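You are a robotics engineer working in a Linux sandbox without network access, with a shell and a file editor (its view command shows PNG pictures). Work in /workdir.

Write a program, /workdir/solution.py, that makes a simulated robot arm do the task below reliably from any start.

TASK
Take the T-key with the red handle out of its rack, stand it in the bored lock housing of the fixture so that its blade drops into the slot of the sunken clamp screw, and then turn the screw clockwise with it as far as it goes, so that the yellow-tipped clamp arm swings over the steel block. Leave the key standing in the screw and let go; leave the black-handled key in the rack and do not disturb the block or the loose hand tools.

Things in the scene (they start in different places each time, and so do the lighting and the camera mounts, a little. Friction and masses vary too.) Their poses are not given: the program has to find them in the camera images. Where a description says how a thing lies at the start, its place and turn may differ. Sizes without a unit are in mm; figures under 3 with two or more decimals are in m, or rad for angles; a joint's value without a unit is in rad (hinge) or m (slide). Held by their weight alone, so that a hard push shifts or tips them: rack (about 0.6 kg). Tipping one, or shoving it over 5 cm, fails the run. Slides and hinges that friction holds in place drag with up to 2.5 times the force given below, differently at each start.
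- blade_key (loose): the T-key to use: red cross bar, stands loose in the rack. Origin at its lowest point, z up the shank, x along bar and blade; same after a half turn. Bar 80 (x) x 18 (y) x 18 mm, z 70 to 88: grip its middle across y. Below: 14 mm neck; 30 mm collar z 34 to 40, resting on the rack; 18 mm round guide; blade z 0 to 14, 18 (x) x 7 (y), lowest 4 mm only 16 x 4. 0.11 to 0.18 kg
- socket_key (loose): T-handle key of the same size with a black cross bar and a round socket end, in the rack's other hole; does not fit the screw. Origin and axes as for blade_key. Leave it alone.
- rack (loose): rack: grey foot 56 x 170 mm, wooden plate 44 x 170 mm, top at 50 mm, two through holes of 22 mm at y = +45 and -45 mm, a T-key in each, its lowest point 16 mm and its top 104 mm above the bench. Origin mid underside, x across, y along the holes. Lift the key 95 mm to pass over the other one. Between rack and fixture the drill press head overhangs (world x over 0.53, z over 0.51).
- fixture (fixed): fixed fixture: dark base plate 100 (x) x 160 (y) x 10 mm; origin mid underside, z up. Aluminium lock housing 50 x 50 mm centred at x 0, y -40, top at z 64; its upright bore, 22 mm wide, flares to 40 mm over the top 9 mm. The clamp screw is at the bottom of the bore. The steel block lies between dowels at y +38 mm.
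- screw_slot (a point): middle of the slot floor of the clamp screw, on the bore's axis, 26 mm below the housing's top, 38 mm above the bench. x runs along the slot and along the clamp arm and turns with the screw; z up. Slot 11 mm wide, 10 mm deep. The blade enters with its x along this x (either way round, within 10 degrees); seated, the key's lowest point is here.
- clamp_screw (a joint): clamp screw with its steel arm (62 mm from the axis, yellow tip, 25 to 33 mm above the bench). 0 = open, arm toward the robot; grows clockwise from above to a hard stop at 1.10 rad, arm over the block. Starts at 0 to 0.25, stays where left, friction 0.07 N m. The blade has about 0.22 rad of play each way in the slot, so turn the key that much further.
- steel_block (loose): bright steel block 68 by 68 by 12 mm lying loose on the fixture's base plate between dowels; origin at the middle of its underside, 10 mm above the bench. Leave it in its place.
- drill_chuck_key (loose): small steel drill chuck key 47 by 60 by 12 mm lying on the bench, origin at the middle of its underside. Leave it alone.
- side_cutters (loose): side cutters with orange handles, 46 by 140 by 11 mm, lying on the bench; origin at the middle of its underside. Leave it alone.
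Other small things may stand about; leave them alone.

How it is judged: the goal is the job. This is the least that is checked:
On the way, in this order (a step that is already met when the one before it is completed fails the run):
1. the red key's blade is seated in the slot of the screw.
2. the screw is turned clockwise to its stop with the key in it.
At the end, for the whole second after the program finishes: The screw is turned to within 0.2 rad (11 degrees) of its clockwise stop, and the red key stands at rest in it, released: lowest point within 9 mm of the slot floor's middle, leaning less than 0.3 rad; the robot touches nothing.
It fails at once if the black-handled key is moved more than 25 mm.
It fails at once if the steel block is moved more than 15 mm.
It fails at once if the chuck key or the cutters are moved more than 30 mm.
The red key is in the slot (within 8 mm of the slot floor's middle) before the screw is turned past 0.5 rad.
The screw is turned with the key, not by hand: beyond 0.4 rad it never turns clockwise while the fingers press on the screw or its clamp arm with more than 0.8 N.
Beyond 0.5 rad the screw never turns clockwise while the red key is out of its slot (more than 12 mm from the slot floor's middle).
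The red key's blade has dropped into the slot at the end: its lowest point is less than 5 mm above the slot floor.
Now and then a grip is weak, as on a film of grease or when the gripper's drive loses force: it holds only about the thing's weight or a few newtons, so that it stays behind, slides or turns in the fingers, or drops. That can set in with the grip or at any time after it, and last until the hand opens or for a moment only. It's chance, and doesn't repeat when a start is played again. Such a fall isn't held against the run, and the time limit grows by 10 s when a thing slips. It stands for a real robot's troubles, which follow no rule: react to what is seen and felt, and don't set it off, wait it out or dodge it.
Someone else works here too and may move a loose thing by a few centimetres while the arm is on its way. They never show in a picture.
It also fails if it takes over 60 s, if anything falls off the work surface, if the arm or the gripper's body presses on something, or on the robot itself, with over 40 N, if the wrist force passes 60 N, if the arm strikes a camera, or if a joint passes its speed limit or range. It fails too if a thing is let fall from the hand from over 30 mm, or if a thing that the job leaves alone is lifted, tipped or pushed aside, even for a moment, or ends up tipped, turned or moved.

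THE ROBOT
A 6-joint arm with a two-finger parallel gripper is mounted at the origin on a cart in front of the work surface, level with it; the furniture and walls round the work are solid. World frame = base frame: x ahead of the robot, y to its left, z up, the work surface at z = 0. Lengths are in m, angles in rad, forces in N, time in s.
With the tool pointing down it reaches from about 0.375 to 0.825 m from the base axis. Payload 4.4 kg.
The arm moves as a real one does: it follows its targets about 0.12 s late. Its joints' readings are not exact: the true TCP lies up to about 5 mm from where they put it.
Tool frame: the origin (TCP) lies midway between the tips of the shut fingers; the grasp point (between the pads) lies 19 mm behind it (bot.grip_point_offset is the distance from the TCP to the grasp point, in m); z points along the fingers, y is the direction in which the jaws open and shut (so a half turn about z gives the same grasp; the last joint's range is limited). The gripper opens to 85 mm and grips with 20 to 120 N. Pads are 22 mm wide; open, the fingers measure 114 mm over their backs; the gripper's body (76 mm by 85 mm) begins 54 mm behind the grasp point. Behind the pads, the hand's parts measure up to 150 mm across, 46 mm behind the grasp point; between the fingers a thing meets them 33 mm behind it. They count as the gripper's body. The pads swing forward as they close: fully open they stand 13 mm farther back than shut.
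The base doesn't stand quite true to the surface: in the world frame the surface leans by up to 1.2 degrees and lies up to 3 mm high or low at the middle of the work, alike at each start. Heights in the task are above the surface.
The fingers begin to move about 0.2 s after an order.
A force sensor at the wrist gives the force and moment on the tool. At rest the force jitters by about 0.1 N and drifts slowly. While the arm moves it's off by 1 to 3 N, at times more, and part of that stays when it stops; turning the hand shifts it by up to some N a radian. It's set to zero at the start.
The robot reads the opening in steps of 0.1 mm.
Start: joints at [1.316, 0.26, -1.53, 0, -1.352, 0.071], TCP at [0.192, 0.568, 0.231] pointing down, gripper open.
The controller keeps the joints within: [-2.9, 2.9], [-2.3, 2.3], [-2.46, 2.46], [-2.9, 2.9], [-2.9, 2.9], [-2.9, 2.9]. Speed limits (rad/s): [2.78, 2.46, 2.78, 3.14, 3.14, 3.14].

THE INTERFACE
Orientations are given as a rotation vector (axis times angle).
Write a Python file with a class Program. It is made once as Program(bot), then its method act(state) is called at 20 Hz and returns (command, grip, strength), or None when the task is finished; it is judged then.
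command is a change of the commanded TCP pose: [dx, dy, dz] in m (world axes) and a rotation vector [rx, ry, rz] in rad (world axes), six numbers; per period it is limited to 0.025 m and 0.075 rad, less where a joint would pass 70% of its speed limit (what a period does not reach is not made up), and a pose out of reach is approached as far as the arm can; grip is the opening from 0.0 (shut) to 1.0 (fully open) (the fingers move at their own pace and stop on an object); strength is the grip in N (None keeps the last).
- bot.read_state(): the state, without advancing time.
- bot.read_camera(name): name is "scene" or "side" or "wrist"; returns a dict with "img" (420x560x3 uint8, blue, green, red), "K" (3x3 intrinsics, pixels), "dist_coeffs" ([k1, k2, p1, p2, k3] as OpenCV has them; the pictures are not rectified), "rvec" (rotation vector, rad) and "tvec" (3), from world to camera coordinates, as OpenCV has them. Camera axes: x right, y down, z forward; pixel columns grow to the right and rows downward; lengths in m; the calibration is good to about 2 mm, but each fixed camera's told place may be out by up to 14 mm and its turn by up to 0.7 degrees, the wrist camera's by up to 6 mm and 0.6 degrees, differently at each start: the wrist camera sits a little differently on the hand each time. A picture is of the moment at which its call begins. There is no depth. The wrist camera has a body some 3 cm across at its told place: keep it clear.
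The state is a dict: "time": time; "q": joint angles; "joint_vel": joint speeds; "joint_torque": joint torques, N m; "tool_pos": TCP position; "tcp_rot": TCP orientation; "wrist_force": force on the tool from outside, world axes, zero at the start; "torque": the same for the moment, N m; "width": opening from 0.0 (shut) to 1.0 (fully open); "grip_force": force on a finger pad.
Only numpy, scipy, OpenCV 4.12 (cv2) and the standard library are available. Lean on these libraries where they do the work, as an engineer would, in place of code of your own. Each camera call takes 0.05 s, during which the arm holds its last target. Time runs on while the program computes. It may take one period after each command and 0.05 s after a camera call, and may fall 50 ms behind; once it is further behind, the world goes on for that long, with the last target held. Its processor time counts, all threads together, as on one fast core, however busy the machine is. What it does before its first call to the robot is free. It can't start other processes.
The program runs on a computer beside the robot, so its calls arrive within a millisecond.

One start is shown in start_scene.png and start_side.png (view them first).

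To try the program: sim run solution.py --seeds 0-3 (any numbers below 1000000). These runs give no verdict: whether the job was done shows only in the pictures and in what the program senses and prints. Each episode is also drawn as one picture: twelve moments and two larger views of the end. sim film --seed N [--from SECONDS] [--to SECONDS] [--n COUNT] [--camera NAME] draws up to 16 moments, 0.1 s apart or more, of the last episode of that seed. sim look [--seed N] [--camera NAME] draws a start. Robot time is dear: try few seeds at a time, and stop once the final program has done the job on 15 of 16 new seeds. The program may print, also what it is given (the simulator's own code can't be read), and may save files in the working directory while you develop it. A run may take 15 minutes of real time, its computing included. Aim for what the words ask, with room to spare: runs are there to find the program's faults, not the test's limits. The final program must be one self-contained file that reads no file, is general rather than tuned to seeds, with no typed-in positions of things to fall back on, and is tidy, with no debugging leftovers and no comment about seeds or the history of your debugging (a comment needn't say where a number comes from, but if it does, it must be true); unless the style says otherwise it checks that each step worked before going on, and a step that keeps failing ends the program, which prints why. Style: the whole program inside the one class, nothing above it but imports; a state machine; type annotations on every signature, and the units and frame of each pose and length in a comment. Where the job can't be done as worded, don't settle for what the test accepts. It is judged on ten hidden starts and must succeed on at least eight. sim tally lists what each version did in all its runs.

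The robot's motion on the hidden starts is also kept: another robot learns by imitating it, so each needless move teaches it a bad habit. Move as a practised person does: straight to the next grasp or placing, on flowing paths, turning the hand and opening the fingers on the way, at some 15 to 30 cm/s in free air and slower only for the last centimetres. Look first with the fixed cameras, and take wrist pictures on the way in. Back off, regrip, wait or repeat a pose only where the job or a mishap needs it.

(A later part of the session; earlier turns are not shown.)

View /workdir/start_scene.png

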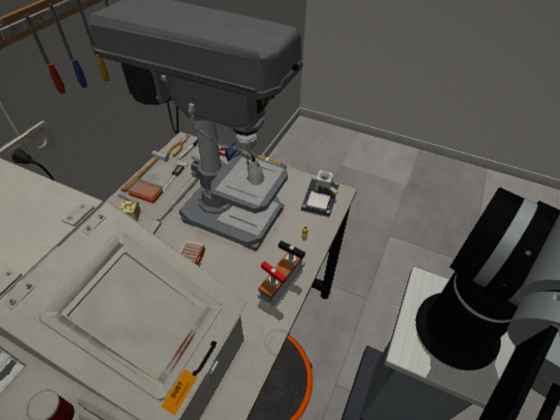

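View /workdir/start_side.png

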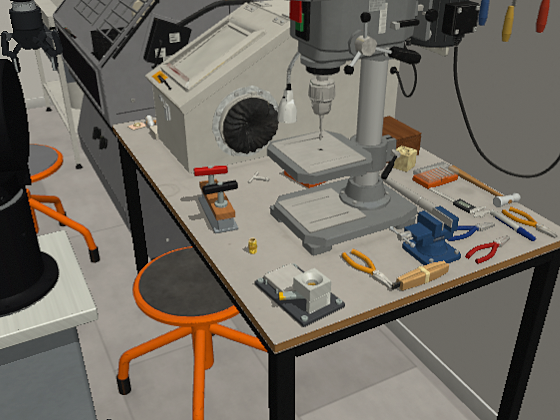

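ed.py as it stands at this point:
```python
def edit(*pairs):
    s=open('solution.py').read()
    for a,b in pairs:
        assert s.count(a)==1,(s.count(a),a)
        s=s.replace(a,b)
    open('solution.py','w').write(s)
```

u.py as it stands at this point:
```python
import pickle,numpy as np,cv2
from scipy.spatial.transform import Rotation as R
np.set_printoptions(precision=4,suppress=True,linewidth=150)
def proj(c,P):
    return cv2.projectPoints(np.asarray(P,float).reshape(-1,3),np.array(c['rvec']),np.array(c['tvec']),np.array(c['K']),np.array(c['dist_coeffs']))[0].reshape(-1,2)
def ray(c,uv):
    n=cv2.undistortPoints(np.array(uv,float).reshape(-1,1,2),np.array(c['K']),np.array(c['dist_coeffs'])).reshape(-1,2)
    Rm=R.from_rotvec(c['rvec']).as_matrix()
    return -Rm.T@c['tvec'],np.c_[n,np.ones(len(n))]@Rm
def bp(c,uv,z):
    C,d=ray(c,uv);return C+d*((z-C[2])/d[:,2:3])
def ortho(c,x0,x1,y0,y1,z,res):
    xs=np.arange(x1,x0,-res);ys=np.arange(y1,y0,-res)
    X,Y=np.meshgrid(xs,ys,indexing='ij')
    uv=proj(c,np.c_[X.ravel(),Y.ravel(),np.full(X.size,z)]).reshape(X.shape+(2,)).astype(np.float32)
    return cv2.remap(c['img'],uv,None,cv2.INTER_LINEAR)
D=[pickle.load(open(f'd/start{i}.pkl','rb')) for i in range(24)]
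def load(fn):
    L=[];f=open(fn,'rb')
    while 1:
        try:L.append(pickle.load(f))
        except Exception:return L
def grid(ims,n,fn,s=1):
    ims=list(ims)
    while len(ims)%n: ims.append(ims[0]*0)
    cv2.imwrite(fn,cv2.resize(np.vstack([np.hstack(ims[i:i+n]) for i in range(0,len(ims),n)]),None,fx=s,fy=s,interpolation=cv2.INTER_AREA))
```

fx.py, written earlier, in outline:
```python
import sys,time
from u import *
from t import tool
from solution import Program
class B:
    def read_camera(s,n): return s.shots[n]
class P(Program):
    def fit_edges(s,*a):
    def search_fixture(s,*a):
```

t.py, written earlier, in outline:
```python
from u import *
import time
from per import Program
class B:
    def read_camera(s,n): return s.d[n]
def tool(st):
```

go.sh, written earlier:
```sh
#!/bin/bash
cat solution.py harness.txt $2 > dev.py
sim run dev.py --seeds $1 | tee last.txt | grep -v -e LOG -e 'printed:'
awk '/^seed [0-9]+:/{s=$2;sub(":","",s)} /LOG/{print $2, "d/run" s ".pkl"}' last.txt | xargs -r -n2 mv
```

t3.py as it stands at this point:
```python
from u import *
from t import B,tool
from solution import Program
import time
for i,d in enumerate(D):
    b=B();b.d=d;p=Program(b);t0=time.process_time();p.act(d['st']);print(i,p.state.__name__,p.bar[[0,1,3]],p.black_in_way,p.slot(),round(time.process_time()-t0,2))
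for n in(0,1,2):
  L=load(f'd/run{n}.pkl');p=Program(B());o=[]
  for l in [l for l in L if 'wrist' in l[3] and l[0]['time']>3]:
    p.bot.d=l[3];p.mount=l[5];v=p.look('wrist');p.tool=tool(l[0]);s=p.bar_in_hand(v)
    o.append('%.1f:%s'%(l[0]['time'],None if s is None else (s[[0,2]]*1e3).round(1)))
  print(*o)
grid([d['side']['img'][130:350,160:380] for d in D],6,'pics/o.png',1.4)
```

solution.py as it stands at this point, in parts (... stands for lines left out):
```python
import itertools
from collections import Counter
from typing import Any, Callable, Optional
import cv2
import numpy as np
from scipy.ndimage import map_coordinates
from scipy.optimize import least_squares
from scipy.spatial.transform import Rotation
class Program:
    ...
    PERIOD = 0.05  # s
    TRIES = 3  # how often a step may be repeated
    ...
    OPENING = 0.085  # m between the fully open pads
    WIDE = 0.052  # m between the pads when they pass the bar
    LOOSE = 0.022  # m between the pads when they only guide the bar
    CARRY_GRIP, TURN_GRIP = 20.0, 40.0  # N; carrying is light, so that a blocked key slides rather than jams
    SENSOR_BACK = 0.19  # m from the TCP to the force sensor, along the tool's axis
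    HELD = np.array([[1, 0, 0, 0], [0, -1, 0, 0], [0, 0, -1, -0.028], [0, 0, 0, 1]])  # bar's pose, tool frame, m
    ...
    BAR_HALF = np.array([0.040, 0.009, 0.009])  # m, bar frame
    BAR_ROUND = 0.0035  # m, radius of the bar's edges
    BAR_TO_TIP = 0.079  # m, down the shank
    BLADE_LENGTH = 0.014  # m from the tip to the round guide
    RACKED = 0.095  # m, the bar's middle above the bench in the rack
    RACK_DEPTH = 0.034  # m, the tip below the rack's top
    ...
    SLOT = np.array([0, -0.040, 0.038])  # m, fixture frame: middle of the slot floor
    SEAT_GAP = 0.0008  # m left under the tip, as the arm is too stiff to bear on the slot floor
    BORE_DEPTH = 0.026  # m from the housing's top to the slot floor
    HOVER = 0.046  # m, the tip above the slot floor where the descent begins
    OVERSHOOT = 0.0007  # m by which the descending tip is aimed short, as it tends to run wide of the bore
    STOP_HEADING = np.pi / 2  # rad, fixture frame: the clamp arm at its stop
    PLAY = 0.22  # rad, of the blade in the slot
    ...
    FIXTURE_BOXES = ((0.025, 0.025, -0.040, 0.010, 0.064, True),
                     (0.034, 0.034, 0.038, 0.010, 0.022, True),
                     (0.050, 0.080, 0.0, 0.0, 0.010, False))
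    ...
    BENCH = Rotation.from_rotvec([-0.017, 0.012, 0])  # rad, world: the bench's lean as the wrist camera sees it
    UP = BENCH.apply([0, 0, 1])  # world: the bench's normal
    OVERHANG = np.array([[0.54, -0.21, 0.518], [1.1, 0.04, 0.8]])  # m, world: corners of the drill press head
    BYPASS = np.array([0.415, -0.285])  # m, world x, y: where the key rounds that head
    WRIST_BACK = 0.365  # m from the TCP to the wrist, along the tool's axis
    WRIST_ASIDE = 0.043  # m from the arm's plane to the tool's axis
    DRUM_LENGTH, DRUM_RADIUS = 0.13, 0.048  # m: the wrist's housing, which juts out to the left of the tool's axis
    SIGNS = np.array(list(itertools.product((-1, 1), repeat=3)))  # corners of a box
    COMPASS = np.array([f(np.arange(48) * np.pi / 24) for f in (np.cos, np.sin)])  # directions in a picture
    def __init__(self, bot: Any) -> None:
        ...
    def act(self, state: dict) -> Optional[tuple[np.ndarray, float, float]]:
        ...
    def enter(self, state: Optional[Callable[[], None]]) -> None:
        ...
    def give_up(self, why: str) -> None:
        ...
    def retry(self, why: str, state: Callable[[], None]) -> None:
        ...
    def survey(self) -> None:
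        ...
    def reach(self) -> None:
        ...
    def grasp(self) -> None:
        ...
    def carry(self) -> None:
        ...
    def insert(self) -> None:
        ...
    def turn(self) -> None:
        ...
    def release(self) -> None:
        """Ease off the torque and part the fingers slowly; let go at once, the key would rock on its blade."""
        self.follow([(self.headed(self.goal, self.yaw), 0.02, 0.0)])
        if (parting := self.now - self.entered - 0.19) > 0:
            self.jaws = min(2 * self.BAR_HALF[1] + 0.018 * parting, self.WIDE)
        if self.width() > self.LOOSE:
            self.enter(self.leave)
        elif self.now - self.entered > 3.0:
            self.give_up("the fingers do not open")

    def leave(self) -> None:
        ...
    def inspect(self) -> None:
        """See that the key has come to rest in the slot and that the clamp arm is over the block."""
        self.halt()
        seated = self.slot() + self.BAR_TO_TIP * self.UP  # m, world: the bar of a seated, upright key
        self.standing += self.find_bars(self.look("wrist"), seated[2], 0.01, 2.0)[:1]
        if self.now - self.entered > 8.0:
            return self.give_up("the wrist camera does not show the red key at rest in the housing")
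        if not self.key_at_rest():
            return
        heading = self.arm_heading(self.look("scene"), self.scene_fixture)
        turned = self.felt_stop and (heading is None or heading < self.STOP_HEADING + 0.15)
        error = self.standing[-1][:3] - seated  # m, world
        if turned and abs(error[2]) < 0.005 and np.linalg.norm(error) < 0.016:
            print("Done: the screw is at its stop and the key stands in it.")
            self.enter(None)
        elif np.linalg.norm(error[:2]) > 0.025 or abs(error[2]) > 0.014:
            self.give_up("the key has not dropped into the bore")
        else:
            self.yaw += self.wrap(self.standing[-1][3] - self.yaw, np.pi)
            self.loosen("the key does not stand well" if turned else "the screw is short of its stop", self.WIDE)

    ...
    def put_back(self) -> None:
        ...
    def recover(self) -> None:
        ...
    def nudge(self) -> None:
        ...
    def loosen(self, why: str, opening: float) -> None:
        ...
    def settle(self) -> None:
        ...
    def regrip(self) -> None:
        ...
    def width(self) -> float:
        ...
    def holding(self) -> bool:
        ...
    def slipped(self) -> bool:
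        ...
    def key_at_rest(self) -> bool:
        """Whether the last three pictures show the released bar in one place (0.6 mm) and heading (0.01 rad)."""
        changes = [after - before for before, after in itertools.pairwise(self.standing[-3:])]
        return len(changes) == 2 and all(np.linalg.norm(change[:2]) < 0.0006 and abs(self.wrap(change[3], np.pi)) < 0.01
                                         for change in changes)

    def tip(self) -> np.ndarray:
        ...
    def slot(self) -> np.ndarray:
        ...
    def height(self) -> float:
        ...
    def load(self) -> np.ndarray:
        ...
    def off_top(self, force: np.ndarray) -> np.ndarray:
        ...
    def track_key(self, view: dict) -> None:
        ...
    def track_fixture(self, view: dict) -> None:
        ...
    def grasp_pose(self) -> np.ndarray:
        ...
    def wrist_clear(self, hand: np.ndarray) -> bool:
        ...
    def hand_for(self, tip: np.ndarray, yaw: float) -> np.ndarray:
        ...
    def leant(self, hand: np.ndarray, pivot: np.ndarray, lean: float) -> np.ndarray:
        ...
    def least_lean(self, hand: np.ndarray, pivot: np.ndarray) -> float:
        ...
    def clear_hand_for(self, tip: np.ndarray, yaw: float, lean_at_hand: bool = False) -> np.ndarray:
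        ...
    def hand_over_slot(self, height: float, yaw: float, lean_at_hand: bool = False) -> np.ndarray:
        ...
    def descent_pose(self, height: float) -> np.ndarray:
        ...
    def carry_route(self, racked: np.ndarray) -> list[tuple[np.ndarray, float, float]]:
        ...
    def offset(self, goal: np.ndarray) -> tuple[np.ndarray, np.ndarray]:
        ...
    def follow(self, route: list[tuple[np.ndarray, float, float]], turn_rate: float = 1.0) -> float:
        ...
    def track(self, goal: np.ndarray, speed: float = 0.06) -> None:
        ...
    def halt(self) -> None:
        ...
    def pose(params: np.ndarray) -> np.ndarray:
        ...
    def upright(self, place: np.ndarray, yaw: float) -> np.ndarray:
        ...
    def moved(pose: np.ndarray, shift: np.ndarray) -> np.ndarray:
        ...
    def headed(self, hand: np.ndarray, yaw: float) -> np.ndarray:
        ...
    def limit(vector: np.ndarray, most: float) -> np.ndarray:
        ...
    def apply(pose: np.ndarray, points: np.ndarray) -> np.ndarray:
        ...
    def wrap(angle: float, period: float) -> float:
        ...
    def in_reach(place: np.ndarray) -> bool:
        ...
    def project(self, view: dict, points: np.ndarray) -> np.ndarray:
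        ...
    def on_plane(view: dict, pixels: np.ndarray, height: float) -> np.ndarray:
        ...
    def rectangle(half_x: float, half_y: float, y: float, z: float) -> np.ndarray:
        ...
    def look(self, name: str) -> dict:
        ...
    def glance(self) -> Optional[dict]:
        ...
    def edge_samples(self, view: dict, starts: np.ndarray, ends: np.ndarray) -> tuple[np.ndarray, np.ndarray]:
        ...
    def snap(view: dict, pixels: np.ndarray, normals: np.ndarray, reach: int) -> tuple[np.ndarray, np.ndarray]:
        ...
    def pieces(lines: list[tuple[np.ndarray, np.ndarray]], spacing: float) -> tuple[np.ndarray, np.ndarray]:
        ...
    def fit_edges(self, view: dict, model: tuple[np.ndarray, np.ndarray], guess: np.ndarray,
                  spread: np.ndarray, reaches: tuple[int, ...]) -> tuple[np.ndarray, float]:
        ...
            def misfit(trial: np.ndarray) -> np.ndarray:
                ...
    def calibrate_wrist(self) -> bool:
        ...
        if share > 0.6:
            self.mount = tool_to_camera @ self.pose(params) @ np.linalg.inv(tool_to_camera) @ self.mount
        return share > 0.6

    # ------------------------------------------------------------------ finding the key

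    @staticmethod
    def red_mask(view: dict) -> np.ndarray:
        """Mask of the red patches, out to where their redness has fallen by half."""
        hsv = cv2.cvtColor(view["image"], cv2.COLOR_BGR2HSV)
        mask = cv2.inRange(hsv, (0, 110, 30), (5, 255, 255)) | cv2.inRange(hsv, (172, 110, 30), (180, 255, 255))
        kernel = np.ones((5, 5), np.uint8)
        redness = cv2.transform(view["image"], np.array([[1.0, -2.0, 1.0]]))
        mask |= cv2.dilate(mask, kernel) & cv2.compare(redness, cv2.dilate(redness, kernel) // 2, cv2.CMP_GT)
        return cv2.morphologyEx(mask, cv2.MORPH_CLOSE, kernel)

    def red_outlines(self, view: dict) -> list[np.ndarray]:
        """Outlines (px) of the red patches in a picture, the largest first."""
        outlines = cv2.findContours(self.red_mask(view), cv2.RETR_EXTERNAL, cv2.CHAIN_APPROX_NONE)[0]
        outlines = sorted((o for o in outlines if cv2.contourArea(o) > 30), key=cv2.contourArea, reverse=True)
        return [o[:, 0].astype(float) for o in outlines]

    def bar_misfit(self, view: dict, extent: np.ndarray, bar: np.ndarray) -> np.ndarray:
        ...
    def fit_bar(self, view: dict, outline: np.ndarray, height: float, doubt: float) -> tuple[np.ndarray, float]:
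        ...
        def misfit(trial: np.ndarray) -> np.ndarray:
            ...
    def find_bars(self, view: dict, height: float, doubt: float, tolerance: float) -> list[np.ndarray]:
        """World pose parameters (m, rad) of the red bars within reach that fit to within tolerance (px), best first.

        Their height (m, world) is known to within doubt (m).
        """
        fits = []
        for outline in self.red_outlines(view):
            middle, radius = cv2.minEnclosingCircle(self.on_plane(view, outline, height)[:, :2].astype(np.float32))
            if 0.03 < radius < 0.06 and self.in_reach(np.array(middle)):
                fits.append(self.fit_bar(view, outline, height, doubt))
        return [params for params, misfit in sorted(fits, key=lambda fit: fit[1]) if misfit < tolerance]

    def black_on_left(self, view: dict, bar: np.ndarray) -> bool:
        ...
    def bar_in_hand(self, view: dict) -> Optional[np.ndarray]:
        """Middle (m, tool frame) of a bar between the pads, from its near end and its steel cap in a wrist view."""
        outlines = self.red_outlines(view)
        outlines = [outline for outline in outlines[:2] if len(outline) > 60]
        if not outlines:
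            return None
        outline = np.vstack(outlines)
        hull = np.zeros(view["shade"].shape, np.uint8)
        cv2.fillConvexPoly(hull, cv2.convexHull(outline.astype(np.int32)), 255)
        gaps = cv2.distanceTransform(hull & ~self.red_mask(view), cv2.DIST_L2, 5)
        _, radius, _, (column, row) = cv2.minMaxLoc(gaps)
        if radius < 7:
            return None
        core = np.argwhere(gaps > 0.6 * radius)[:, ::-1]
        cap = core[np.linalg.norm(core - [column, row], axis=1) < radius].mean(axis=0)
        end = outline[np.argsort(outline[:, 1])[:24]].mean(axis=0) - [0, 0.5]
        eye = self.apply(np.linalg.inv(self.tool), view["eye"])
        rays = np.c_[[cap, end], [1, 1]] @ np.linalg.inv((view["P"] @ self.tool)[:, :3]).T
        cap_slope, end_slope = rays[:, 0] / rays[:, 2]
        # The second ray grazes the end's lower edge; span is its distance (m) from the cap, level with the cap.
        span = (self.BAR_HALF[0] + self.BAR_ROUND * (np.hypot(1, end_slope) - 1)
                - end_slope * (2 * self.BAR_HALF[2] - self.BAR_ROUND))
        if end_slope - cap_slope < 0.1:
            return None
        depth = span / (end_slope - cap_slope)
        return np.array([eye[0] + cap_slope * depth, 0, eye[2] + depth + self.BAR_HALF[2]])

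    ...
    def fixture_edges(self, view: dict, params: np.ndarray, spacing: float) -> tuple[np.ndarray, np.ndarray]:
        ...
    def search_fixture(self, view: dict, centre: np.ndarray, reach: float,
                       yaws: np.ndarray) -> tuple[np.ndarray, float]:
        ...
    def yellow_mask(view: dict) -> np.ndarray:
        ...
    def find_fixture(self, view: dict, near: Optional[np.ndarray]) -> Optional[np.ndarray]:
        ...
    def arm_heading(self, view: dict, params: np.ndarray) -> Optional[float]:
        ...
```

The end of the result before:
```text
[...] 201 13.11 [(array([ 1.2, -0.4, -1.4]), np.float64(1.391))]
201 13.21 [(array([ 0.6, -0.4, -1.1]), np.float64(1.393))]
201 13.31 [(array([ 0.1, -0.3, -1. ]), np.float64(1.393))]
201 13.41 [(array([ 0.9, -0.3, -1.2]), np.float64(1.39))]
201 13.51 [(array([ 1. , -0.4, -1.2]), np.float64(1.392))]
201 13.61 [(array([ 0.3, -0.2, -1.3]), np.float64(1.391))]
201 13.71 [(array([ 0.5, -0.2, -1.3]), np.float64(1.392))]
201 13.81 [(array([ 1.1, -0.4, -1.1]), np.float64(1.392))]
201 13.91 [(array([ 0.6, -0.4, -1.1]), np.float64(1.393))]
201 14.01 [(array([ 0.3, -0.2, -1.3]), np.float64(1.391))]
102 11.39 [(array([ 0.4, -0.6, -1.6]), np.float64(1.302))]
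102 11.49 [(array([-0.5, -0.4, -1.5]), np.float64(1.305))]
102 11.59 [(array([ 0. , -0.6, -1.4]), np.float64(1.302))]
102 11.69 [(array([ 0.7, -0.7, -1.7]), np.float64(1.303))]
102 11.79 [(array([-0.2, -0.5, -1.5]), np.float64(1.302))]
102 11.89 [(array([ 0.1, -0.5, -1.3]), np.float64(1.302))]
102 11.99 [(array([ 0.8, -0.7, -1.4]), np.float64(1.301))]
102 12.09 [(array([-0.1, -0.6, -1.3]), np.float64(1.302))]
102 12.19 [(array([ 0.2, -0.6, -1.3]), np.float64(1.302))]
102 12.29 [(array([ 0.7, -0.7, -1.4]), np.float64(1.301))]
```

```bash
cd /workdir && python3 - <<'E'
from ed import edit
edit(("0.018 * parting, self.WIDE)","0.02 * parting ** 2, self.WIDE)"),("(0.6 mm)","(1 mm)"),("change[:2]) < 0.0006","change[:2]) < 0.001"))
E
sim run solution.py --seeds 300-303 | grep -v -e printed:
```

```text
seed 300: ran (13.17 s, 0.12 s of it while the program computed)
  peaks (forces smoothed over 0.04 s; joint_speed as a share of its limit): {'wrist_N': 14.62, 'joint_speed': 0.35}
    Done: the screw is at its stop and the key stands in it.
seed 301: ran (25.88 s, 0.13 s of it while the program computed)
  peaks (forces smoothed over 0.04 s; joint_speed as a share of its limit): {'wrist_N': 9.8, 'joint_speed': 0.35}
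    Trying again: the key does not stand well.
    Trying again: the key does not stand well.
    Trying again: the key does not stand well.
    Stopped: the key does not stand well, 4 times.
seed 302: ran (15.56 s, 0.11 s of it while the program computed)
  peaks (forces smoothed over 0.04 s; joint_speed as a share of its limit): {'wrist_N': 4.99, 'joint_speed': 0.35}
    Trying again: the key slips as it is lifted.
    Done: the screw is at its stop and the key stands in it.
seed 303: ran (13.53 s, 0.13 s of it while the program computed)
  peaks (forces smoothed over 0.04 s; joint_speed as a share of its limit): {'wrist_N': 9.56, 'joint_speed': 0.35}
    Done: the screw is at its stop and the key stands in it.
seed 300 drawn, picture: /workdir/pics/film_86_300.png
seed 301 drawn, picture: /workdir/pics/film_86_301.png
seed 302 drawn, picture: /workdir/pics/film_86_302.png
seed 303 drawn, picture: /workdir/pics/film_86_303.png
4 run
```

View /workdir/pics/film_86_301.png

```bash
cd /workdir && ./go.sh 301-301 | cut -c1-260; python3 fx.py 301
```

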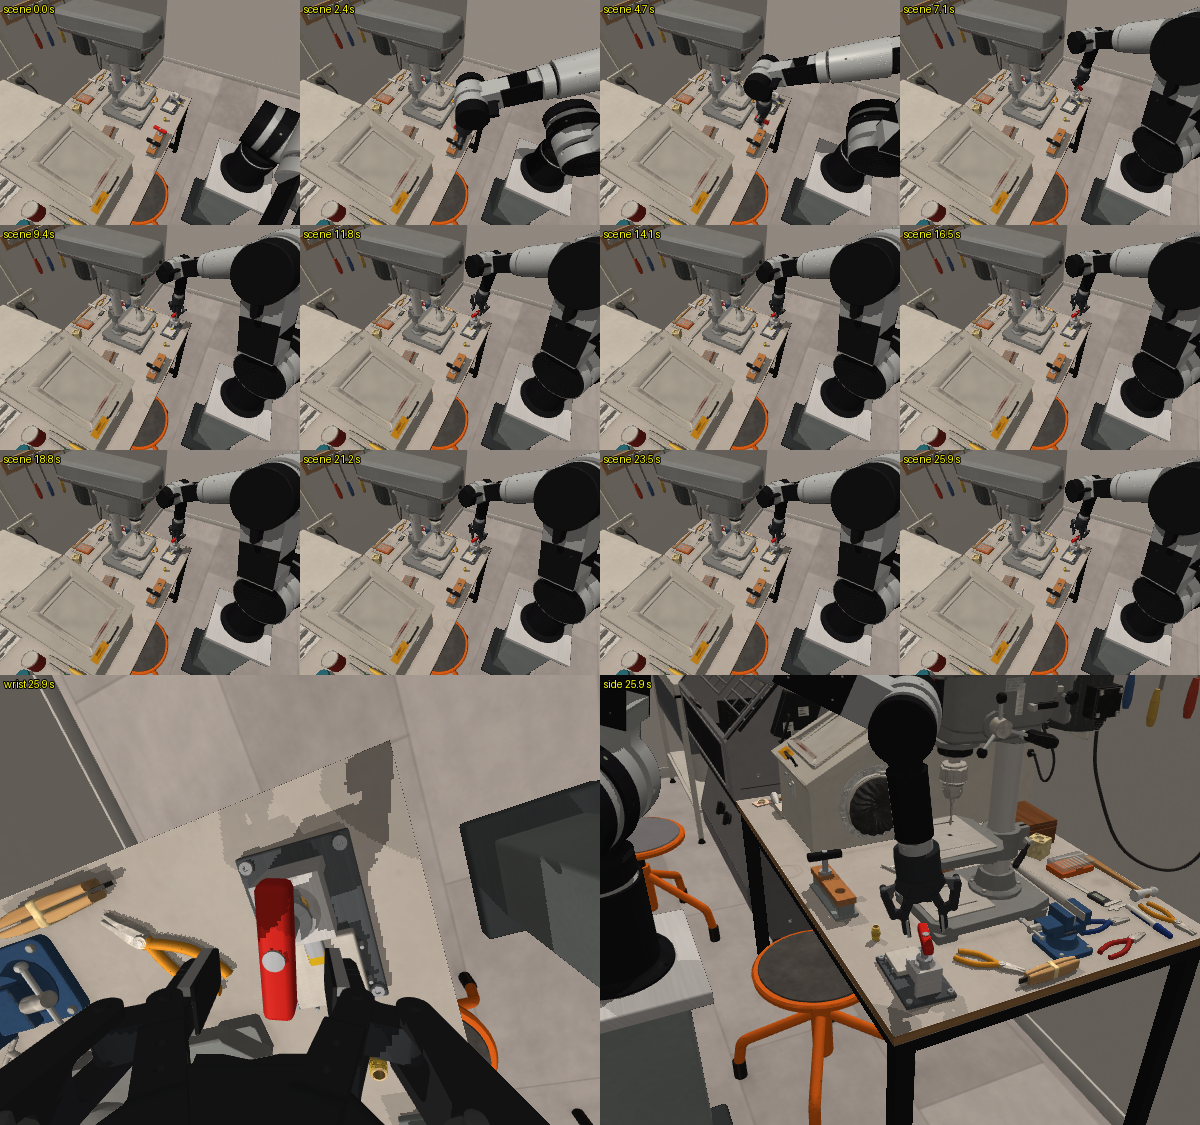

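```text
seed 301: ran (25.47 s, 0.12 s of it while the program computed)
  peaks (forces smoothed over 0.04 s; joint_speed as a share of its limit): {'wrist_N': 9.26, 'joint_speed': 0.35}
    0.00 reach [0.1919 0.5681 0.2307] w84.9 
    3.42 grasp [0.4661 0.0144 0.0811] w52.0 
    3.88 carry [0.4618 0.0121 0.0643] w17.7 (array([ 0.4622,  0.0122,  0.0923, -0.1177]), array([  0.2,   0. , -27.9]), array([ 1.3,  0. , -3.8]))
    6.67 insert [ 0.4769 -0.3088  0.1397] w17.7 (array([ 0.4994, -0.3135,  0.0424]), 7, array([2.62, 2.62, 2.61, 2.62, 2.62, 2.62]))
    7.92 turn [ 0.4999 -0.3119  0.0947] w17.7 (array([0.4, 0.7, 1.2]), 1.27, array([ 0.1,  0.1, -0.4]), 0.03, array([0., 0., 0.]))
    9.82 release [ 0.4994 -0.3117  0.0939] w17.4 (array([-0.5,  0.8,  0.4]), -0.05, array([ 8.7, -0.8, -0.9]), 0.42, array([0., 0., 0.]))
    10.72 leave [ 0.4995 -0.3117  0.094 ] w22.1 
    11.32 inspect [ 0.5018 -0.3124  0.1288] w52.0 
    Trying again: the key does not stand well.
    11.88 settle [ 0.5003 -0.3114  0.1288] w52.0 (array([ 7.6,  1.3, 35.9]), -0.02, array([-0.2, -0.3,  2. ]), 0.02, array([0., 0., 0.]))
    12.68 regrip [ 0.4989 -0.3112  0.0954] w52.0 (array([-0.5,  1.5,  2. ]), -0.02, array([-0.4, -0.5,  2.2]), 0.01, array([0., 0., 0.]))
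    13.18 turn [ 0.5002 -0.3123  0.0943] w17.4 (array([0.1, 0.3, 0.8]), -0.02, array([-0.7,  0. ,  0.5]), 0.01, array([0., 0., 0.]))
    13.78 release [ 0.5003 -0.3121  0.0953] w17.4 (array([0.3, 0.5, 1.8]), -0.07, array([-2.7,  1.2,  0. ]), 0.4, array([0., 0., 0.]))
    14.68 leave [ 0.5005 -0.3121  0.0953] w22.1 
    15.32 inspect [ 0.5025 -0.3122  0.1314] w52.0 
    Trying again: the key does not stand well.
    15.97 settle [ 0.5    -0.3114  0.1296] w52.0 (array([ 7.3,  1.2, 36.6]), -0.0, array([-0.3, -0.3,  1.7]), 0.02, array([0., 0., 0.]))
    16.77 regrip [ 0.4989 -0.3113  0.0959] w52.0 (array([-0.4,  1.5,  2.5]), -0.0, array([-0.7, -0.3,  1.2]), 0.01, array([0., 0., 0.]))
    17.27 turn [ 0.5001 -0.3122  0.0939] w17.4 (array([-0. ,  0.4,  0.5]), -0.0, array([-0.7,  0.2,  0.4]), -0.0, array([0., 0., 0.]))
    17.88 release [ 0.5002 -0.3122  0.095 ] w17.4 (array([0.1, 0.4, 1.6]), -0.06, array([-1.1,  1.7,  0.5]), 0.4, array([0., 0., 0.]))
    18.77 leave [ 0.5004 -0.3121  0.0951] w22.1 
    19.43 inspect [ 0.5025 -0.3121  0.1312] w52.0 
    Trying again: the key does not stand well.
    19.98 settle [ 0.5001 -0.3114  0.1296] w52.0 (array([ 7.4,  1.2, 36.6]), -0.02, array([-0.3, -0.6,  1.6]), 0.01, array([0., 0., 0.]))
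    20.77 regrip [ 0.499  -0.3113  0.0961] w52.0 (array([-0.3,  1.5,  2.7]), -0.02, array([-0.3, -0.7,  1.4]), -0.01, array([0., 0., 0.]))
    21.27 turn [ 0.5001 -0.3122  0.0938] w17.4 (array([-0.1,  0.4,  0.3]), -0.02, array([-0.5, -0.3,  1.3]), -0.01, array([0., 0., 0.]))
    21.88 release [ 0.5002 -0.312   0.0949] w17.4 (array([0.1, 0.6, 1.5]), -0.07, array([-2.5,  0.7, -0.2]), 0.4, array([0., 0., 0.]))
    22.77 leave [ 0.5003 -0.3122  0.095 ] w22.1 
    23.43 inspect [ 0.5024 -0.3122  0.1311] w52.0 
    Stopped: the key does not stand well, 4 times.
    24.07 None [ 0.5    -0.3114  0.1296] w52.0 ([array([  9.1,  11. , -15.1, 128.2]), array([  9. ,  11.2, -15.2, 128. ]), array([  5.8,   6.4,  -8.7, 127.8]), array([  4.4,   5.1,  -6.7, 126.9]), array([  5.7,   5.7,  -7.9, 128.5]), array([  5.7,   5.9,  -8.1
seed 301 drawn, picture: /workdir/pics/film_87_301.png
1 run
seed 301 survey [ 502.5 -308.3   37.5] yaw -0.061 scene -0.064
  5.28 away 0.197 [ 498.3 -316.    40.8] yaw -0.065 share 0.80 score 0.80 [-0.07 -0.26 -0.01] 0.27 *
  5.47 away 0.160 [ 498.6 -315.1   42.1] yaw -0.064 share 0.82 score 0.79 [-0.03 -0.26  0.03] 0.27 *
  5.67 away 0.120 [ 498.9 -314.5   42.2] yaw -0.065 share 0.86 score 0.80 [-0.05 -0.26  0.03] 0.27 *
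  5.88 away 0.093 [ 499.3 -314.    42.4] yaw -0.064 share 0.93 score 0.80 [-0.03 -0.22  0.02] 0.23 *
  6.08 away 0.065 [ 499.4 -313.5   43. ] yaw -0.064 share 0.88 score 0.68 [ 0.18 -0.12 -0.02] 0.22 *
  6.28 away 0.044 [ 499.4 -313.3   43. ] yaw -0.063 share 0.80 score 0.65 [ 0.1  -0.01 -0.  ] 0.10 *
  6.47 away 0.030 [ 499.6 -313.3   41.9] yaw -0.063 share 0.76 score 0.59 [ 0.09 -0.02 -0.05] 0.11 *
301 final [ 499.4 -313.5   42.4] 7 [2.62 2.62 2.61 2.62 2.62 2.62] cpu 0.019
```

```bash
cd /workdir && python3 - <<'E'
from u import *
from fx import B,Program
L=load('d/run301.pkl');b=B();p=Program(b);p.fixture=L[-1][7];p.mount=L[-1][5];ims=[]
for l in [l for l in L if l[2]=='inspect'][-6::2]:
    b.shots=l[3];v=p.look('wrist');s=p.slot()+.079*p.UP;o=p.red_outlines(v)[0];r=p.fit_bar(v,o,s[2],.01);print((r[0][:3]-s)*1e3,r[1])
    im=cv2.resize(v['image'],None,fx=4,fy=4,interpolation=cv2.INTER_NEAREST)
    for q in o: cv2.circle(im,tuple((q*4+2).astype(int)),1,(0,255,0),-1)
    ims.append(im[700:1350,850:1250])
print(cv2.cvtColor(v['image'],cv2.COLOR_BGR2HSV)[186:200,255])
grid(ims,3,'pics/o.png')
E
```

View /workdir/pics/o.png

```text
[  8.9977  11.2387 -15.2483] 1.9156182637637196
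[ 4.4048  5.0719 -6.7034] 1.219131238345865
[ 5.6543  5.8812 -8.0864] 1.8780032093373216
[[  3  25 102]
 [  3  28 102]
 [  3  25 102]
 [  3  30 103]
 [  2  50 103]
 [  1  78 101]
 [  2  93 101]
 [  2  93 101]
 [  2  97 103]
 [  2  98 102]
 [  2  99 103]
 [  1 101 104]
 [  1 102 107]
 [  1 103 109]]
```

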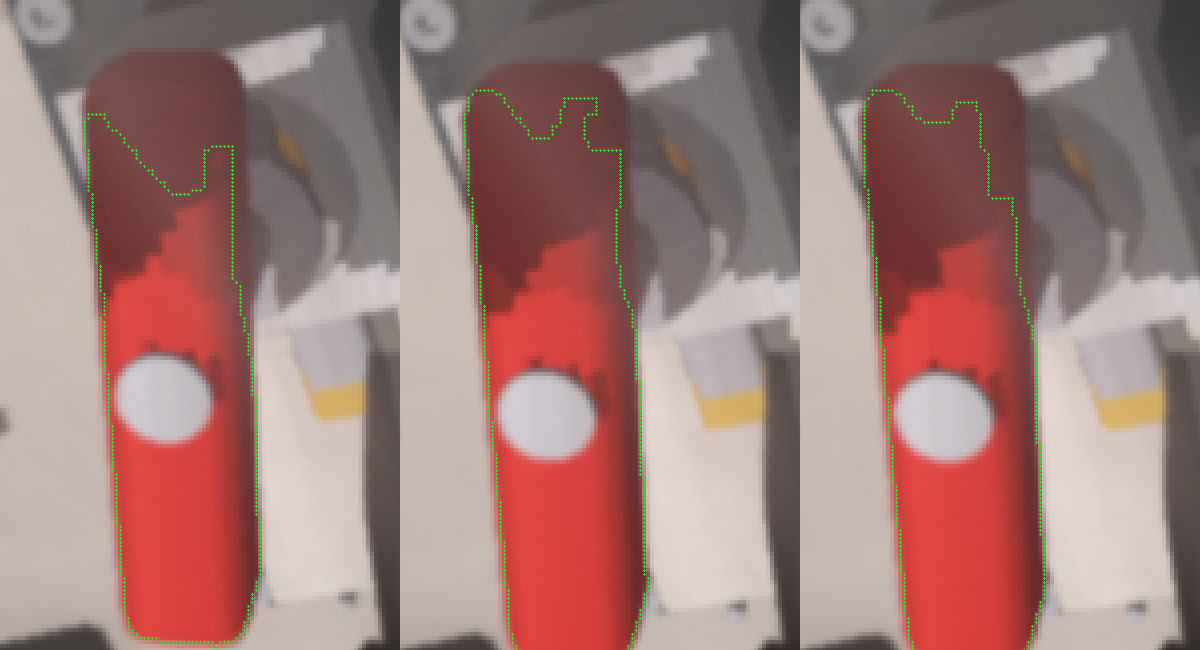

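```bash
cd /workdir && cp solution.py v17.py && python3 - <<'E'
from ed import edit
edit(('''        mask = cv2.inRange(hsv, (0, 110, 30), (5, 255, 255)) | cv2.inRange(hsv, (172, 110, 30), (180, 255, 255))
''','''        pale = cv2.inRange(hsv, (0, 65, 30), (5, 255, 255)) | cv2.inRange(hsv, (172, 65, 30), (180, 255, 255))
        # Haze on the lens pales part of the bar, so pale red counts where it adjoins deep red.
        count, labels = cv2.connectedComponents(pale)
        deep = np.bincount(labels[(pale > 0) & (hsv[..., 1] >= 110)], minlength=count) > 0
        mask = (255 * deep).astype(np.uint8)[labels]
'''),
("turned and abs(error[2]) < 0.005 and np.linalg.norm(error) < 0.016","turned and error[2] < 0.005 and np.linalg.norm(error[:2]) < 0.016"))
E
cat > cm.py <<'E'
from u import *
from t import tool
from fx import B
import v17,solution,time
for n in "0 1 2 3 4 5 6 7 8 9 10 11 12 13 14 15 100 101 102 103 201 203 301".split():
  L=load(f'd/run{n}.pkl');out=[]
  for M in(v17,solution):
    b=B();p=M.Program(b);p.fixture=L[-1][7];p.mount=L[-1][5];R_=[];H=[];I=[];t=time.process_time()
    for l in L:
      if 'wrist' not in l[3]:continue
      b.shots=l[3];p.tool=tool(l[0]);v=p.look('wrist')
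      if l[2]=='reach': R_+=p.find_bars(v,.095,.01,1.2)[:1]
      if l[2]=='carry' and (h:=p.bar_in_hand(v)) is not None:H.append(h[[0,2]]*1e3)
      if l[2] in('leave','inspect'): s=p.slot()+.079*p.UP;I+=[(x[:3]-s)*1e3 for x in p.find_bars(v,s[2],.01,2.)[:1]]
    print(n,len(R_),(R_[-1][:4]*1e3).round(1),'hand',len(H),H[0].round(1),np.ptp(H,axis=0).round(1),'end',I[-1].round(1) if I else None,'%.2f'%(time.process_time()-t))
E
python3 cm.py; python3 t3.py | head -24 | paste - <(head -24 t3_new.txt | cut -c1-42)
```

```text
0 5 [ 455.6   59.6   90.7 -349.4] hand 12 [  1.4 -31.4] [0.2 0.4] end [ 0.8 -1.3 -0.6] 0.18
0 5 [ 456.    59.4   91.3 -352.9] hand 12 [  2.  -32.3] [0.7 0.9] end [ 0.4 -1.7  0.2] 0.24
1 5 [469.4  88.1  91.2  65.5] hand 17 [  1.1 -30.7] [0.7 1. ] end [ 0.8  0.5 -0.5] 0.23
1 5 [470.   88.   92.5  61.6] hand 17 [  1.8 -31.6] [1.4 1.8] end [ 0.3 -0.   0.8] 0.30
2 6 [449.5  35.6  91.7 -57.1] hand 13 [  1.8 -31.9] [0.8 1. ] end [ 1.3  2.  -1.1] 0.19
2 6 [450.   35.5  92.9 -60.7] hand 13 [  1.8 -31.9] [0.8 1.1] end [0.9 1.6 0.3] 0.25
3 5 [490.1  90.7  91.8 113. ] hand 15 [  0.9 -29.6] [0.5 0.7] end [ 0.4  1.1 -1.2] 0.21
3 5 [490.7  90.6  93.  112.4] hand 15 [  1.5 -30.5] [0.6 0.9] end [0.1 0.5 0.2] 0.28
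4 5 [491.6  88.1  90.2 -11.4] hand 17 [  1.6 -32. ] [0.9 1.4] end [ 1.2  1.  -1.2] 0.21
4 5 [491.9  87.8  91.2  -9.9] hand 17 [  1.9 -32.9] [1.  2.1] end [0.7 0.5 0. ] 0.28
5 5 [500.  114.5  91.1 109. ] hand 17 [  0.9 -29.9] [0.8 1.3] end [-0.1 -0.3 -0.9] 0.23
5 5 [500.5 114.6  92.2 107.8] hand 17 [  0.9 -29.8] [0.5 0.9] end [-0.4 -0.7  0.4] 0.31
6 4 [485.2  -4.9  92.6 248.5] hand 13 [  1.5 -30.8] [2.6 8.5] end [ 0.9 -1.4 -1.5] 0.19
6 5 [485.8  -4.9  93.7 245.5] hand 13 [  2.1 -31.7] [3.1 9.6] end [ 0.6 -1.9 -0. ] 0.25
7 5 [475.7  70.9  91.9 -80.8] hand 14 [  1.2 -30.2] [0.4 0.5] end [ 0.9 -1.2 -0.5] 0.19
7 5 [476.   70.8  92.5 -78.8] hand 14 [  1.8 -31. ] [0.6 0.9] end [ 0.5 -1.7  0.8] 0.26
8 5 [ 474.    66.1   90.9 -248.9] hand 14 [  1.8 -32.5] [ 4.7 16. ] end [ 0.8  0.2 -0.6] 0.20
8 5 [ 474.5   65.8   91.9 -252.6] hand 14 [  1.8 -32.5] [ 5.1 16.3] end [ 0.5 -0.4  0.4] 0.28
9 5 [468.   34.1  91.5 -72.6] hand 15 [  0.5 -31.6] [1.  1.5] end [-4.7  1.2 -1.7] 0.20
9 5 [468.2  34.   92.6 -72.5] hand 15 [  0.5 -31.7] [1.7 2.5] end [-4.9  0.4 -0.2] 0.26
10 5 [472.9 131.6  90.6 114.5] hand 18 [  1.4 -30.7] [1.1 1.7] end [10.3 -2.  -0.6] 0.27
10 5 [473.5 131.6  92.  110.2] hand 18 [  1.8 -31.1] [0.9 1.3] end [ 9.8 -2.5  0.6] 0.34
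11 6 [ 505.1  -24.3   92.4 -335.1] hand 13 [  1.4 -32.1] [0.3 0.6] end [1.  2.1 0.7] 0.18
11 6 [ 505.5  -24.8   94.3 -328.2] hand 13 [  1.4 -32.1] [0.4 0.6] end [0.5 1.7 2.3] 0.26
12 5 [464.2  11.6  92.7  20.2] hand 12 [  1.4 -30.9] [0.6 0.8] end [ 0.4  1.3 -1.6] 0.16
12 5 [464.5  11.5  93.6  19.7] hand 12 [  1.4 -31. ] [0.8 1.1] end [ 0.   1.  -0.6] 0.23
13 10 [493.8   6.4  93.   49.8] hand 17 [  0.9 -30.7] [2.6 7. ] end [-0.9 -0.3 -1.2] 0.26
13 10 [494.2   6.3  93.9  48.4] hand 17 [  0.9 -30.6] [2.7 7.2] end [-1.2 -0.6  0. ] 0.34
14 5 [ 468.6  148.2   89.3 -180.6] hand 17 [  1.3 -31.7] [1.3 1.8] end [-1.2  0.5 -1.1] 0.22
14 5 [ 469.1  148.    90.5 -183.7] hand 17 [  1.8 -32.4] [3.9 5.3] end [-1.4 -0.   0.1] 0.29
15 4 [485.8 128.6  89.7 -69.3] hand 16 [  1.  -31.1] [1.2 4. ] end [1.4 0.4 1.3] 0.25
15 4 [486.5 128.4  91.1 -71.1] hand 16 [  1.6 -31.8] [4.9 8.4] end [1.2 0.2 1.8] 0.31
100 5 [462.7  84.5  89.3 -53.5] hand 16 [  1.8 -33.3] [1.4 1.8] end [-0.5 -0.9 -2. ] 0.24
100 4 [463.2  84.3  90.7 -54.5] hand 16 [  2.1 -33.7] [3.2 4.2] end [-0.7 -1.2 -0.8] 0.31
101 5 [498.5  95.3  90.7  24.1] hand 15 [  1.3 -30.9] [0.6 0.8] end [ 1.1  1.7 -1.4] 0.24
101 5 [498.8  95.3  91.8  23.1] hand 15 [  1.2 -30.7] [0.6 0.9] end [ 0.8  1.2 -0.3] 0.30
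102 5 [ 458.    38.7   90.6 -160.8] hand 13 [  1.7 -32.2] [0.3 0.6] end [ 0.7 -0.7 -1.4] 0.27
102 5 [ 458.4   38.5   91.7 -158. ] hand 13 [  1.7 -32.4] [0.3 0.5] end [ 0.5 -1.1 -0.5] 0.33
103 6 [459.2  17.   93.2 -48.8] hand 12 [  1.5 -30.6] [0.5 0.7] end [ 0.4  1.  -1.3] 0.19
103 6 [459.4  17.   93.7 -49.2] hand 12 [  1.7 -30.8] [0.6 0.8] end [ 0.4  0.8 -0.7] 0.25
201 5 [445.6 133.5  89.6 -36.8] hand 16 [  1.8 -32. ] [0.4 0.7] end [ 0.3 -0.2 -1.3] 0.45
201 5 [446.1 133.4  90.7 -36.7] hand 16 [  1.9 -32. ] [0.3 0.5] end [-0.  -0.6  0. ] 0.56
203 6 [457.4 164.2  88.8  41.9] hand 16 [  1.5 -32.2] [0.6 1.1] end [-1.4 -0.8 -0.6] 0.23
203 6 [458.  164.1  90.3  42.6] hand 16 [  1.9 -32.9] [0.7 1.2] end [-1.6 -1.1  0.7] 0.31
301 5 [ 462.2   12.2   92.3 -117.7] hand 13 [  1.4 -31.7] [1.5 2.2] end [ 5.7  5.9 -8.2] 0.42
301 2 [ 462.9   10.3   91.9 -121.2] hand 13 [  1.5 -31.7] [1.3 1.8] end [ 0.2  1.  -0. ] 0.54
0 reach [ 0.452   0.0534 -0.3679] False [ 0.4719 -0.3211  0.0356] 0.24	0 reach [ 0.4521  0.0539 -0.3737] False [ 
1 reach [0.4771 0.0802 0.0463] True [ 0.5303 -0.2853  0.0374] 0.21	1 reach [0.4774 0.0802 0.0354] True [ 0.53
2 reach [ 0.4563  0.0563 -0.1007] False [ 0.4932 -0.3131  0.0306] 0.22	2 reach [ 0.4567  0.0566 -0.1081] False [ 
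3 reach [0.4967 0.0816 0.0894] True [ 0.4781 -0.3324  0.0342] 0.21	3 reach [0.4971 0.0818 0.0875] True [ 0.47
4 reach [ 0.4909  0.083  -0.0329] True [ 0.5271 -0.3447  0.0414] 0.23	4 reach [ 0.491   0.0827 -0.0156] True [ 0
5 reach [0.5078 0.1224 0.0871] True [ 0.5022 -0.3324  0.0438] 0.24	5 reach [0.508  0.1223 0.0932] True [ 0.50
6 reach [0.505  0.0046 0.2549] False [ 0.51   -0.3267  0.0485] 0.23	6 reach [0.505  0.0047 0.2373] False [ 0.5
7 reach [ 0.4702  0.0803 -0.125 ] True [ 0.4712 -0.3205  0.0378] 0.23	7 reach [ 0.4697  0.0806 -0.1137] True [ 0
8 reach [ 0.4858  0.0493 -0.2651] True [ 0.4691 -0.3422  0.044 ] 0.23	8 reach [ 0.4858  0.0493 -0.2651] True [ 0
9 reach [ 0.4622  0.0403 -0.1146] False [ 0.5196 -0.3096  0.038 ] 0.21	9 reach [ 0.4622  0.0404 -0.1065] False [ 
10 reach [0.4775 0.15   0.0877] True [ 0.5081 -0.3272  0.0392] 0.23	10 reach [0.4777 0.1499 0.091 ] True [ 0.5
11 reach [ 0.5112 -0.0172 -0.3541] False [ 0.4943 -0.3241  0.0435] 0.22	11 reach [ 0.511  -0.0172 -0.3626] False [
12 reach [0.4634 0.014  0.0016] False [ 0.4691 -0.3139  0.0409] 0.21	12 reach [ 0.4632  0.0137 -0.0215] False [
13 reach [0.4968 0.0064 0.0404] False [ 0.4972 -0.3267  0.0434] 0.19	13 reach [0.4967 0.0068 0.012 ] False [ 0.
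14 reach [ 0.466   0.1464 -0.1914] True [ 0.5023 -0.2809  0.0317] 0.19	14 reach [ 0.4663  0.1465 -0.1893] True [ 
15 reach [ 0.483   0.125  -0.1103] True [ 0.4787 -0.3092  0.0313] 0.2	15 reach [ 0.4824  0.1251 -0.1141] True [ 
16 reach [0.5021 0.0354 0.1544] False [ 0.5005 -0.332   0.0334] 0.2	16 reach [0.5021 0.0354 0.1415] False [ 0.
17 reach [ 0.4623  0.098  -0.1051] True [ 0.5034 -0.3209  0.0424] 0.2	17 reach [ 0.4623  0.098  -0.1076] True [ 
18 reach [ 0.4542  0.0779 -0.105 ] True [ 0.4836 -0.3243  0.0347] 0.19	18 reach [ 0.4546  0.0781 -0.1153] True [ 
19 reach [ 0.4699  0.0982 -0.0062] True [ 0.4867 -0.3253  0.0384] 0.24	19 reach [0.4698 0.0982 0.0105] True [ 0.4
20 reach [ 0.4711  0.0177 -0.0667] False [ 0.466  -0.3129  0.039 ] 0.21	20 reach [ 0.4709  0.0173 -0.0935] False [
21 reach [ 0.5016 -0.0038  0.1808] False [ 0.5281 -0.3283  0.0373] 0.2	21 reach [ 0.5015 -0.0043  0.1926] False [
22 reach [ 0.485   0.1502 -0.1307] True [ 0.4903 -0.3103  0.0413] 0.18	22 reach [ 0.4849  0.1503 -0.1276] True [ 
23 reach [ 0.4314  0.0223 -0.1024] False [ 0.4622 -0.304   0.04  ] 0.2	23 reach [ 0.4314  0.0223 -0.1027] False [
```

```bash
cd /workdir && cp v17.py solution.py && python3 - <<'E'
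from ed import edit
edit(("turned and abs(error[2]) < 0.005 and np.linalg.norm(error) < 0.016","turned and error[2] < 0.005 and np.linalg.norm(error[:2]) < 0.016"),
('''    def red_mask(view: dict) -> np.ndarray:
        """Mask of the red patches, out to''','''    def red_mask(view: dict, saturation: int) -> np.ndarray:
        """Mask of the red patches of at least this saturation, out to'''),
('''        mask = cv2.inRange(hsv, (0, 110, 30), (5, 255, 255)) | cv2.inRange(hsv, (172, 110, 30), (180, 255, 255))
''','''        mask = cv2.inRange(hsv, (0, saturation, 30), (5, 255, 255))
        mask |= cv2.inRange(hsv, (172, saturation, 30), (180, 255, 255))
'''),
('''view: dict) -> list[np.ndarray]:
        """Outlines (px) of the red patches in a picture,''','''view: dict, saturation: int) -> list[np.ndarray]:
        """Outlines (px) of the red patches of at least this saturation,'''),
("findContours(self.red_mask(view)","findContours(self.red_mask(view, saturation)"),
("~self.red_mask(view)","~self.red_mask(view, self.DEEP_RED)"),
("outlines = self.red_outlines(view)","outlines = self.red_outlines(view, self.DEEP_RED)"),
('''        for outline in self.red_outlines(view):
            middle, radius = cv2.minEnclosingCircle(self.on_plane(view, outline, height)[:, :2].astype(np.float32))
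            if 0.03 < radius < 0.06 and self.in_reach(np.array(middle)):
                fits.append(self.fit_bar(view, outline, height, doubt))
''','''        for saturation in (self.DEEP_RED, self.PALE_RED):
            for outline in self.red_outlines(view, saturation):
                middle, radius = cv2.minEnclosingCircle(self.on_plane(view, outline, height)[:, :2].astype(np.float32))
                if 0.03 < radius < 0.06 and self.in_reach(np.array(middle)):
                    fits.append(self.fit_bar(view, outline, height, doubt))
            if any(misfit < 0.8 for _, misfit in fits):
                break
'''),
('''    RACKED =''','''    DEEP_RED, PALE_RED = 110, 65  # the bar's least saturation (of 255) through a clean lens and through a hazy one
    RACKED ='''))
E
awk 'length>120' solution.py; python3 cm.py | cut -d' ' -f1-40 | sed 's/ [0-9.]*$//' | uniq -u;  diff <(python3 t3.py | head -24 | cut -c1-42) <(head -24 t3_new.txt | cut -c1-42)
```

```text
6 4 [485.2  -4.9  92.6 248.5] hand 13 [  1.5 -30.8] [2.6 8.5] end [ 0.9 -1.4 -1.5]
6 5 [485.2  -4.9  92.6 248.5] hand 13 [  1.5 -30.8] [2.6 8.5] end [ 0.9 -1.4 -1.5]
9 5 [468.   34.1  91.5 -72.6] hand 15 [  0.5 -31.6] [1.  1.5] end [-4.7  1.2 -1.7]
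9 5 [468.2  34.   92.6 -72.5] hand 15 [  0.5 -31.6] [1.  1.5] end [-4.7  1.2 -1.7]
15 4 [485.8 128.6  89.7 -69.3] hand 16 [  1.  -31.1] [1.2 4. ] end [1.4 0.4 1.3]
15 5 [485.8 128.6  89.7 -69.3] hand 16 [  1.  -31.1] [1.2 4. ] end [1.4 0.4 1.3]
301 5 [ 462.2   12.2   92.3 -117.7] hand 13 [  1.4 -31.7] [1.5 2.2] end [ 5.7  5.9 -8.2]
301 5 [ 462.2   12.2   92.3 -117.7] hand 13 [  1.4 -31.7] [1.5 2.2] end [ 0.2  1.  -0. ]
22c22
< 21 reach [ 0.5017 -0.0039  0.1926] False [
---
> 21 reach [ 0.5015 -0.0043  0.1926] False [
```

```bash
cd /workdir && cat > ih.py <<'E'
from u import *
from t import tool
from fx import B,Program
ims=[]
for n in(6,8,15):
  L=load(f'd/run{n}.pkl');b=B();p=Program(b);p.mount=L[-1][5];o=[];h0=None
  for l in L:
    if 'wrist' in l[3] and l[2] in('carry','insert'):
      b.shots=l[3];p.tool=tool(l[0]);v=p.look('wrist');h=p.bar_in_hand(v);h0=h if h0 is None else h0
      o.append('%.1f:%s'%(l[0]['time'],None if h is None else round(h[2]*1e3,1)))
      if h is not None and abs(h[2]-h0[2])>.0028:
        im=v['image'].copy();cv2.drawContours(im,[x.astype(np.int32) for x in p.red_outlines(v,110)[:2]],-1,(0,255,0));ims.append(im[80:400,130:430])
  print(n,*o)
grid(ims[:8],4,'pics/o.png',1.2)
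E
python3 ih.py
```

View /workdir/pics/o.png

```text
6 4.2:-30.8 4.4:-31.3 4.6:-31.0 4.8:-31.3 5.0:-31.1 5.2:-30.8 5.4:-30.8 5.6:-30.8 5.8:-30.8 6.0:-22.8 6.2:-30.7 6.4:-30.8 6.6:-30.7 8.1:-30.8
8 4.0:-32.5 4.2:-32.5 4.4:-32.5 4.6:-32.7 4.8:-31.3 5.0:-32.5 5.2:-32.4 5.4:-32.4 5.6:-32.4 5.8:-32.4 6.0:-16.7 6.2:-32.5 6.4:-32.4 6.6:-31.9 8.1:-32.1
15 3.7:-31.1 3.9:-31.5 4.1:-32.1 4.3:-32.8 4.5:-32.6 4.7:-32.5 4.9:-28.9 5.1:-32.6 5.3:-31.7 5.5:-31.8 5.7:-31.9 5.9:-31.7 6.1:-31.4 6.3:-31.1 6.5:-32.0 6.7:-31.6 8.1:-32.0
```

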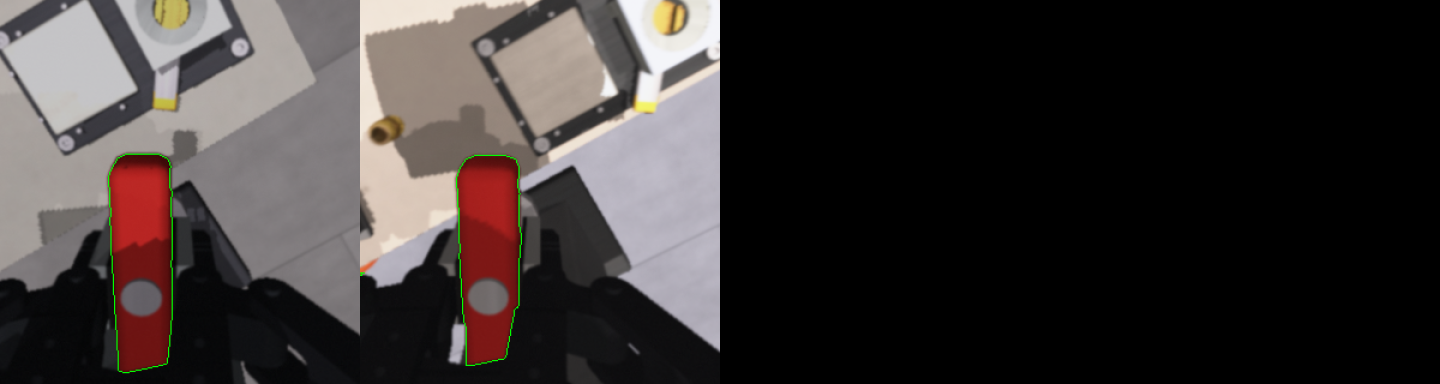

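```bash
cd /workdir && python3 - <<'E'
from ed import edit
edit(('''        outlines = self.red_outlines(view, self.DEEP_RED)
        outlines = [outline for outline in outlines[:2] if len(outline) > 60]
''','''        between = self.project(view, (self.tool @ self.HELD)[:3, 3])[0]  # px, the column midway between the pads
        outlines = [outline for outline in self.red_outlines(view, self.DEEP_RED)
                    if len(outline) > 60 and abs(outline[:, 0].mean() - between) < 60][:2]
'''))
E
python3 ih.py 2>&1 | head -3; awk 'length>120' solution.py; sim run solution.py --seeds 400-403 | grep -v -e printed: -e drawn
```

```text
6 4.2:-30.8 4.4:-31.3 4.6:-31.0 4.8:-31.3 5.0:-31.1 5.2:-30.8 5.4:-30.8 5.6:-30.8 5.8:-30.8 6.0:-30.8 6.2:-30.7 6.4:-30.8 6.6:-30.7 8.1:-30.8
8 4.0:-32.5 4.2:-32.5 4.4:-32.5 4.6:-32.7 4.8:-32.5 5.0:-32.5 5.2:-32.4 5.4:-32.4 5.6:-32.4 5.8:-32.4 6.0:-32.4 6.2:-32.5 6.4:-32.4 6.6:-31.9 8.1:-32.1
15 3.7:-31.1 3.9:-31.5 4.1:-32.1 4.3:-32.8 4.5:-32.6 4.7:-32.5 4.9:-32.8 5.1:-32.6 5.3:-31.7 5.5:-31.8 5.7:-31.9 5.9:-31.7 6.1:-31.4 6.3:-31.1 6.5:-32.0 6.7:-31.6 8.1:-32.0
seed 400: ran (16.61 s, 0.11 s of it while the program computed)
  peaks (forces smoothed over 0.04 s; joint_speed as a share of its limit): {'wrist_N': 22.79, 'joint_speed': 0.35}
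    Trying again: the key came down beside the bore.
    Trying again: the key came down beside the bore.
    Trying again: the key has shifted in the fingers.
    Done: the screw is at its stop and the key stands in it.
seed 401: stopped at 4.75 s: the force at the wrist passed 60 N (4.75 s, 0.11 s of it while the program computed)
  peaks (forces smoothed over 0.04 s; joint_speed as a share of its limit): {'wrist_N': 60.49, 'joint_speed': 0.25}
    Trying again: the key slips as it is lifted.
seed 402: ran (13.07 s, 0.07 s of it while the program computed)
  peaks (forces smoothed over 0.04 s; joint_speed as a share of its limit): {'wrist_N': 9.25, 'joint_speed': 0.35}
    Done: the screw is at its stop and the key stands in it.
seed 403: ran (15.27 s, 0.07 s of it while the program computed)
  peaks (forces smoothed over 0.04 s; joint_speed as a share of its limit): {'wrist_N': 23.9, 'joint_speed': 0.35}
    Trying again: the key caught on the rim of the bore.
    Trying again: the key has shifted in the fingers.
    Done: the screw is at its stop and the key stands in it.
4 run
```

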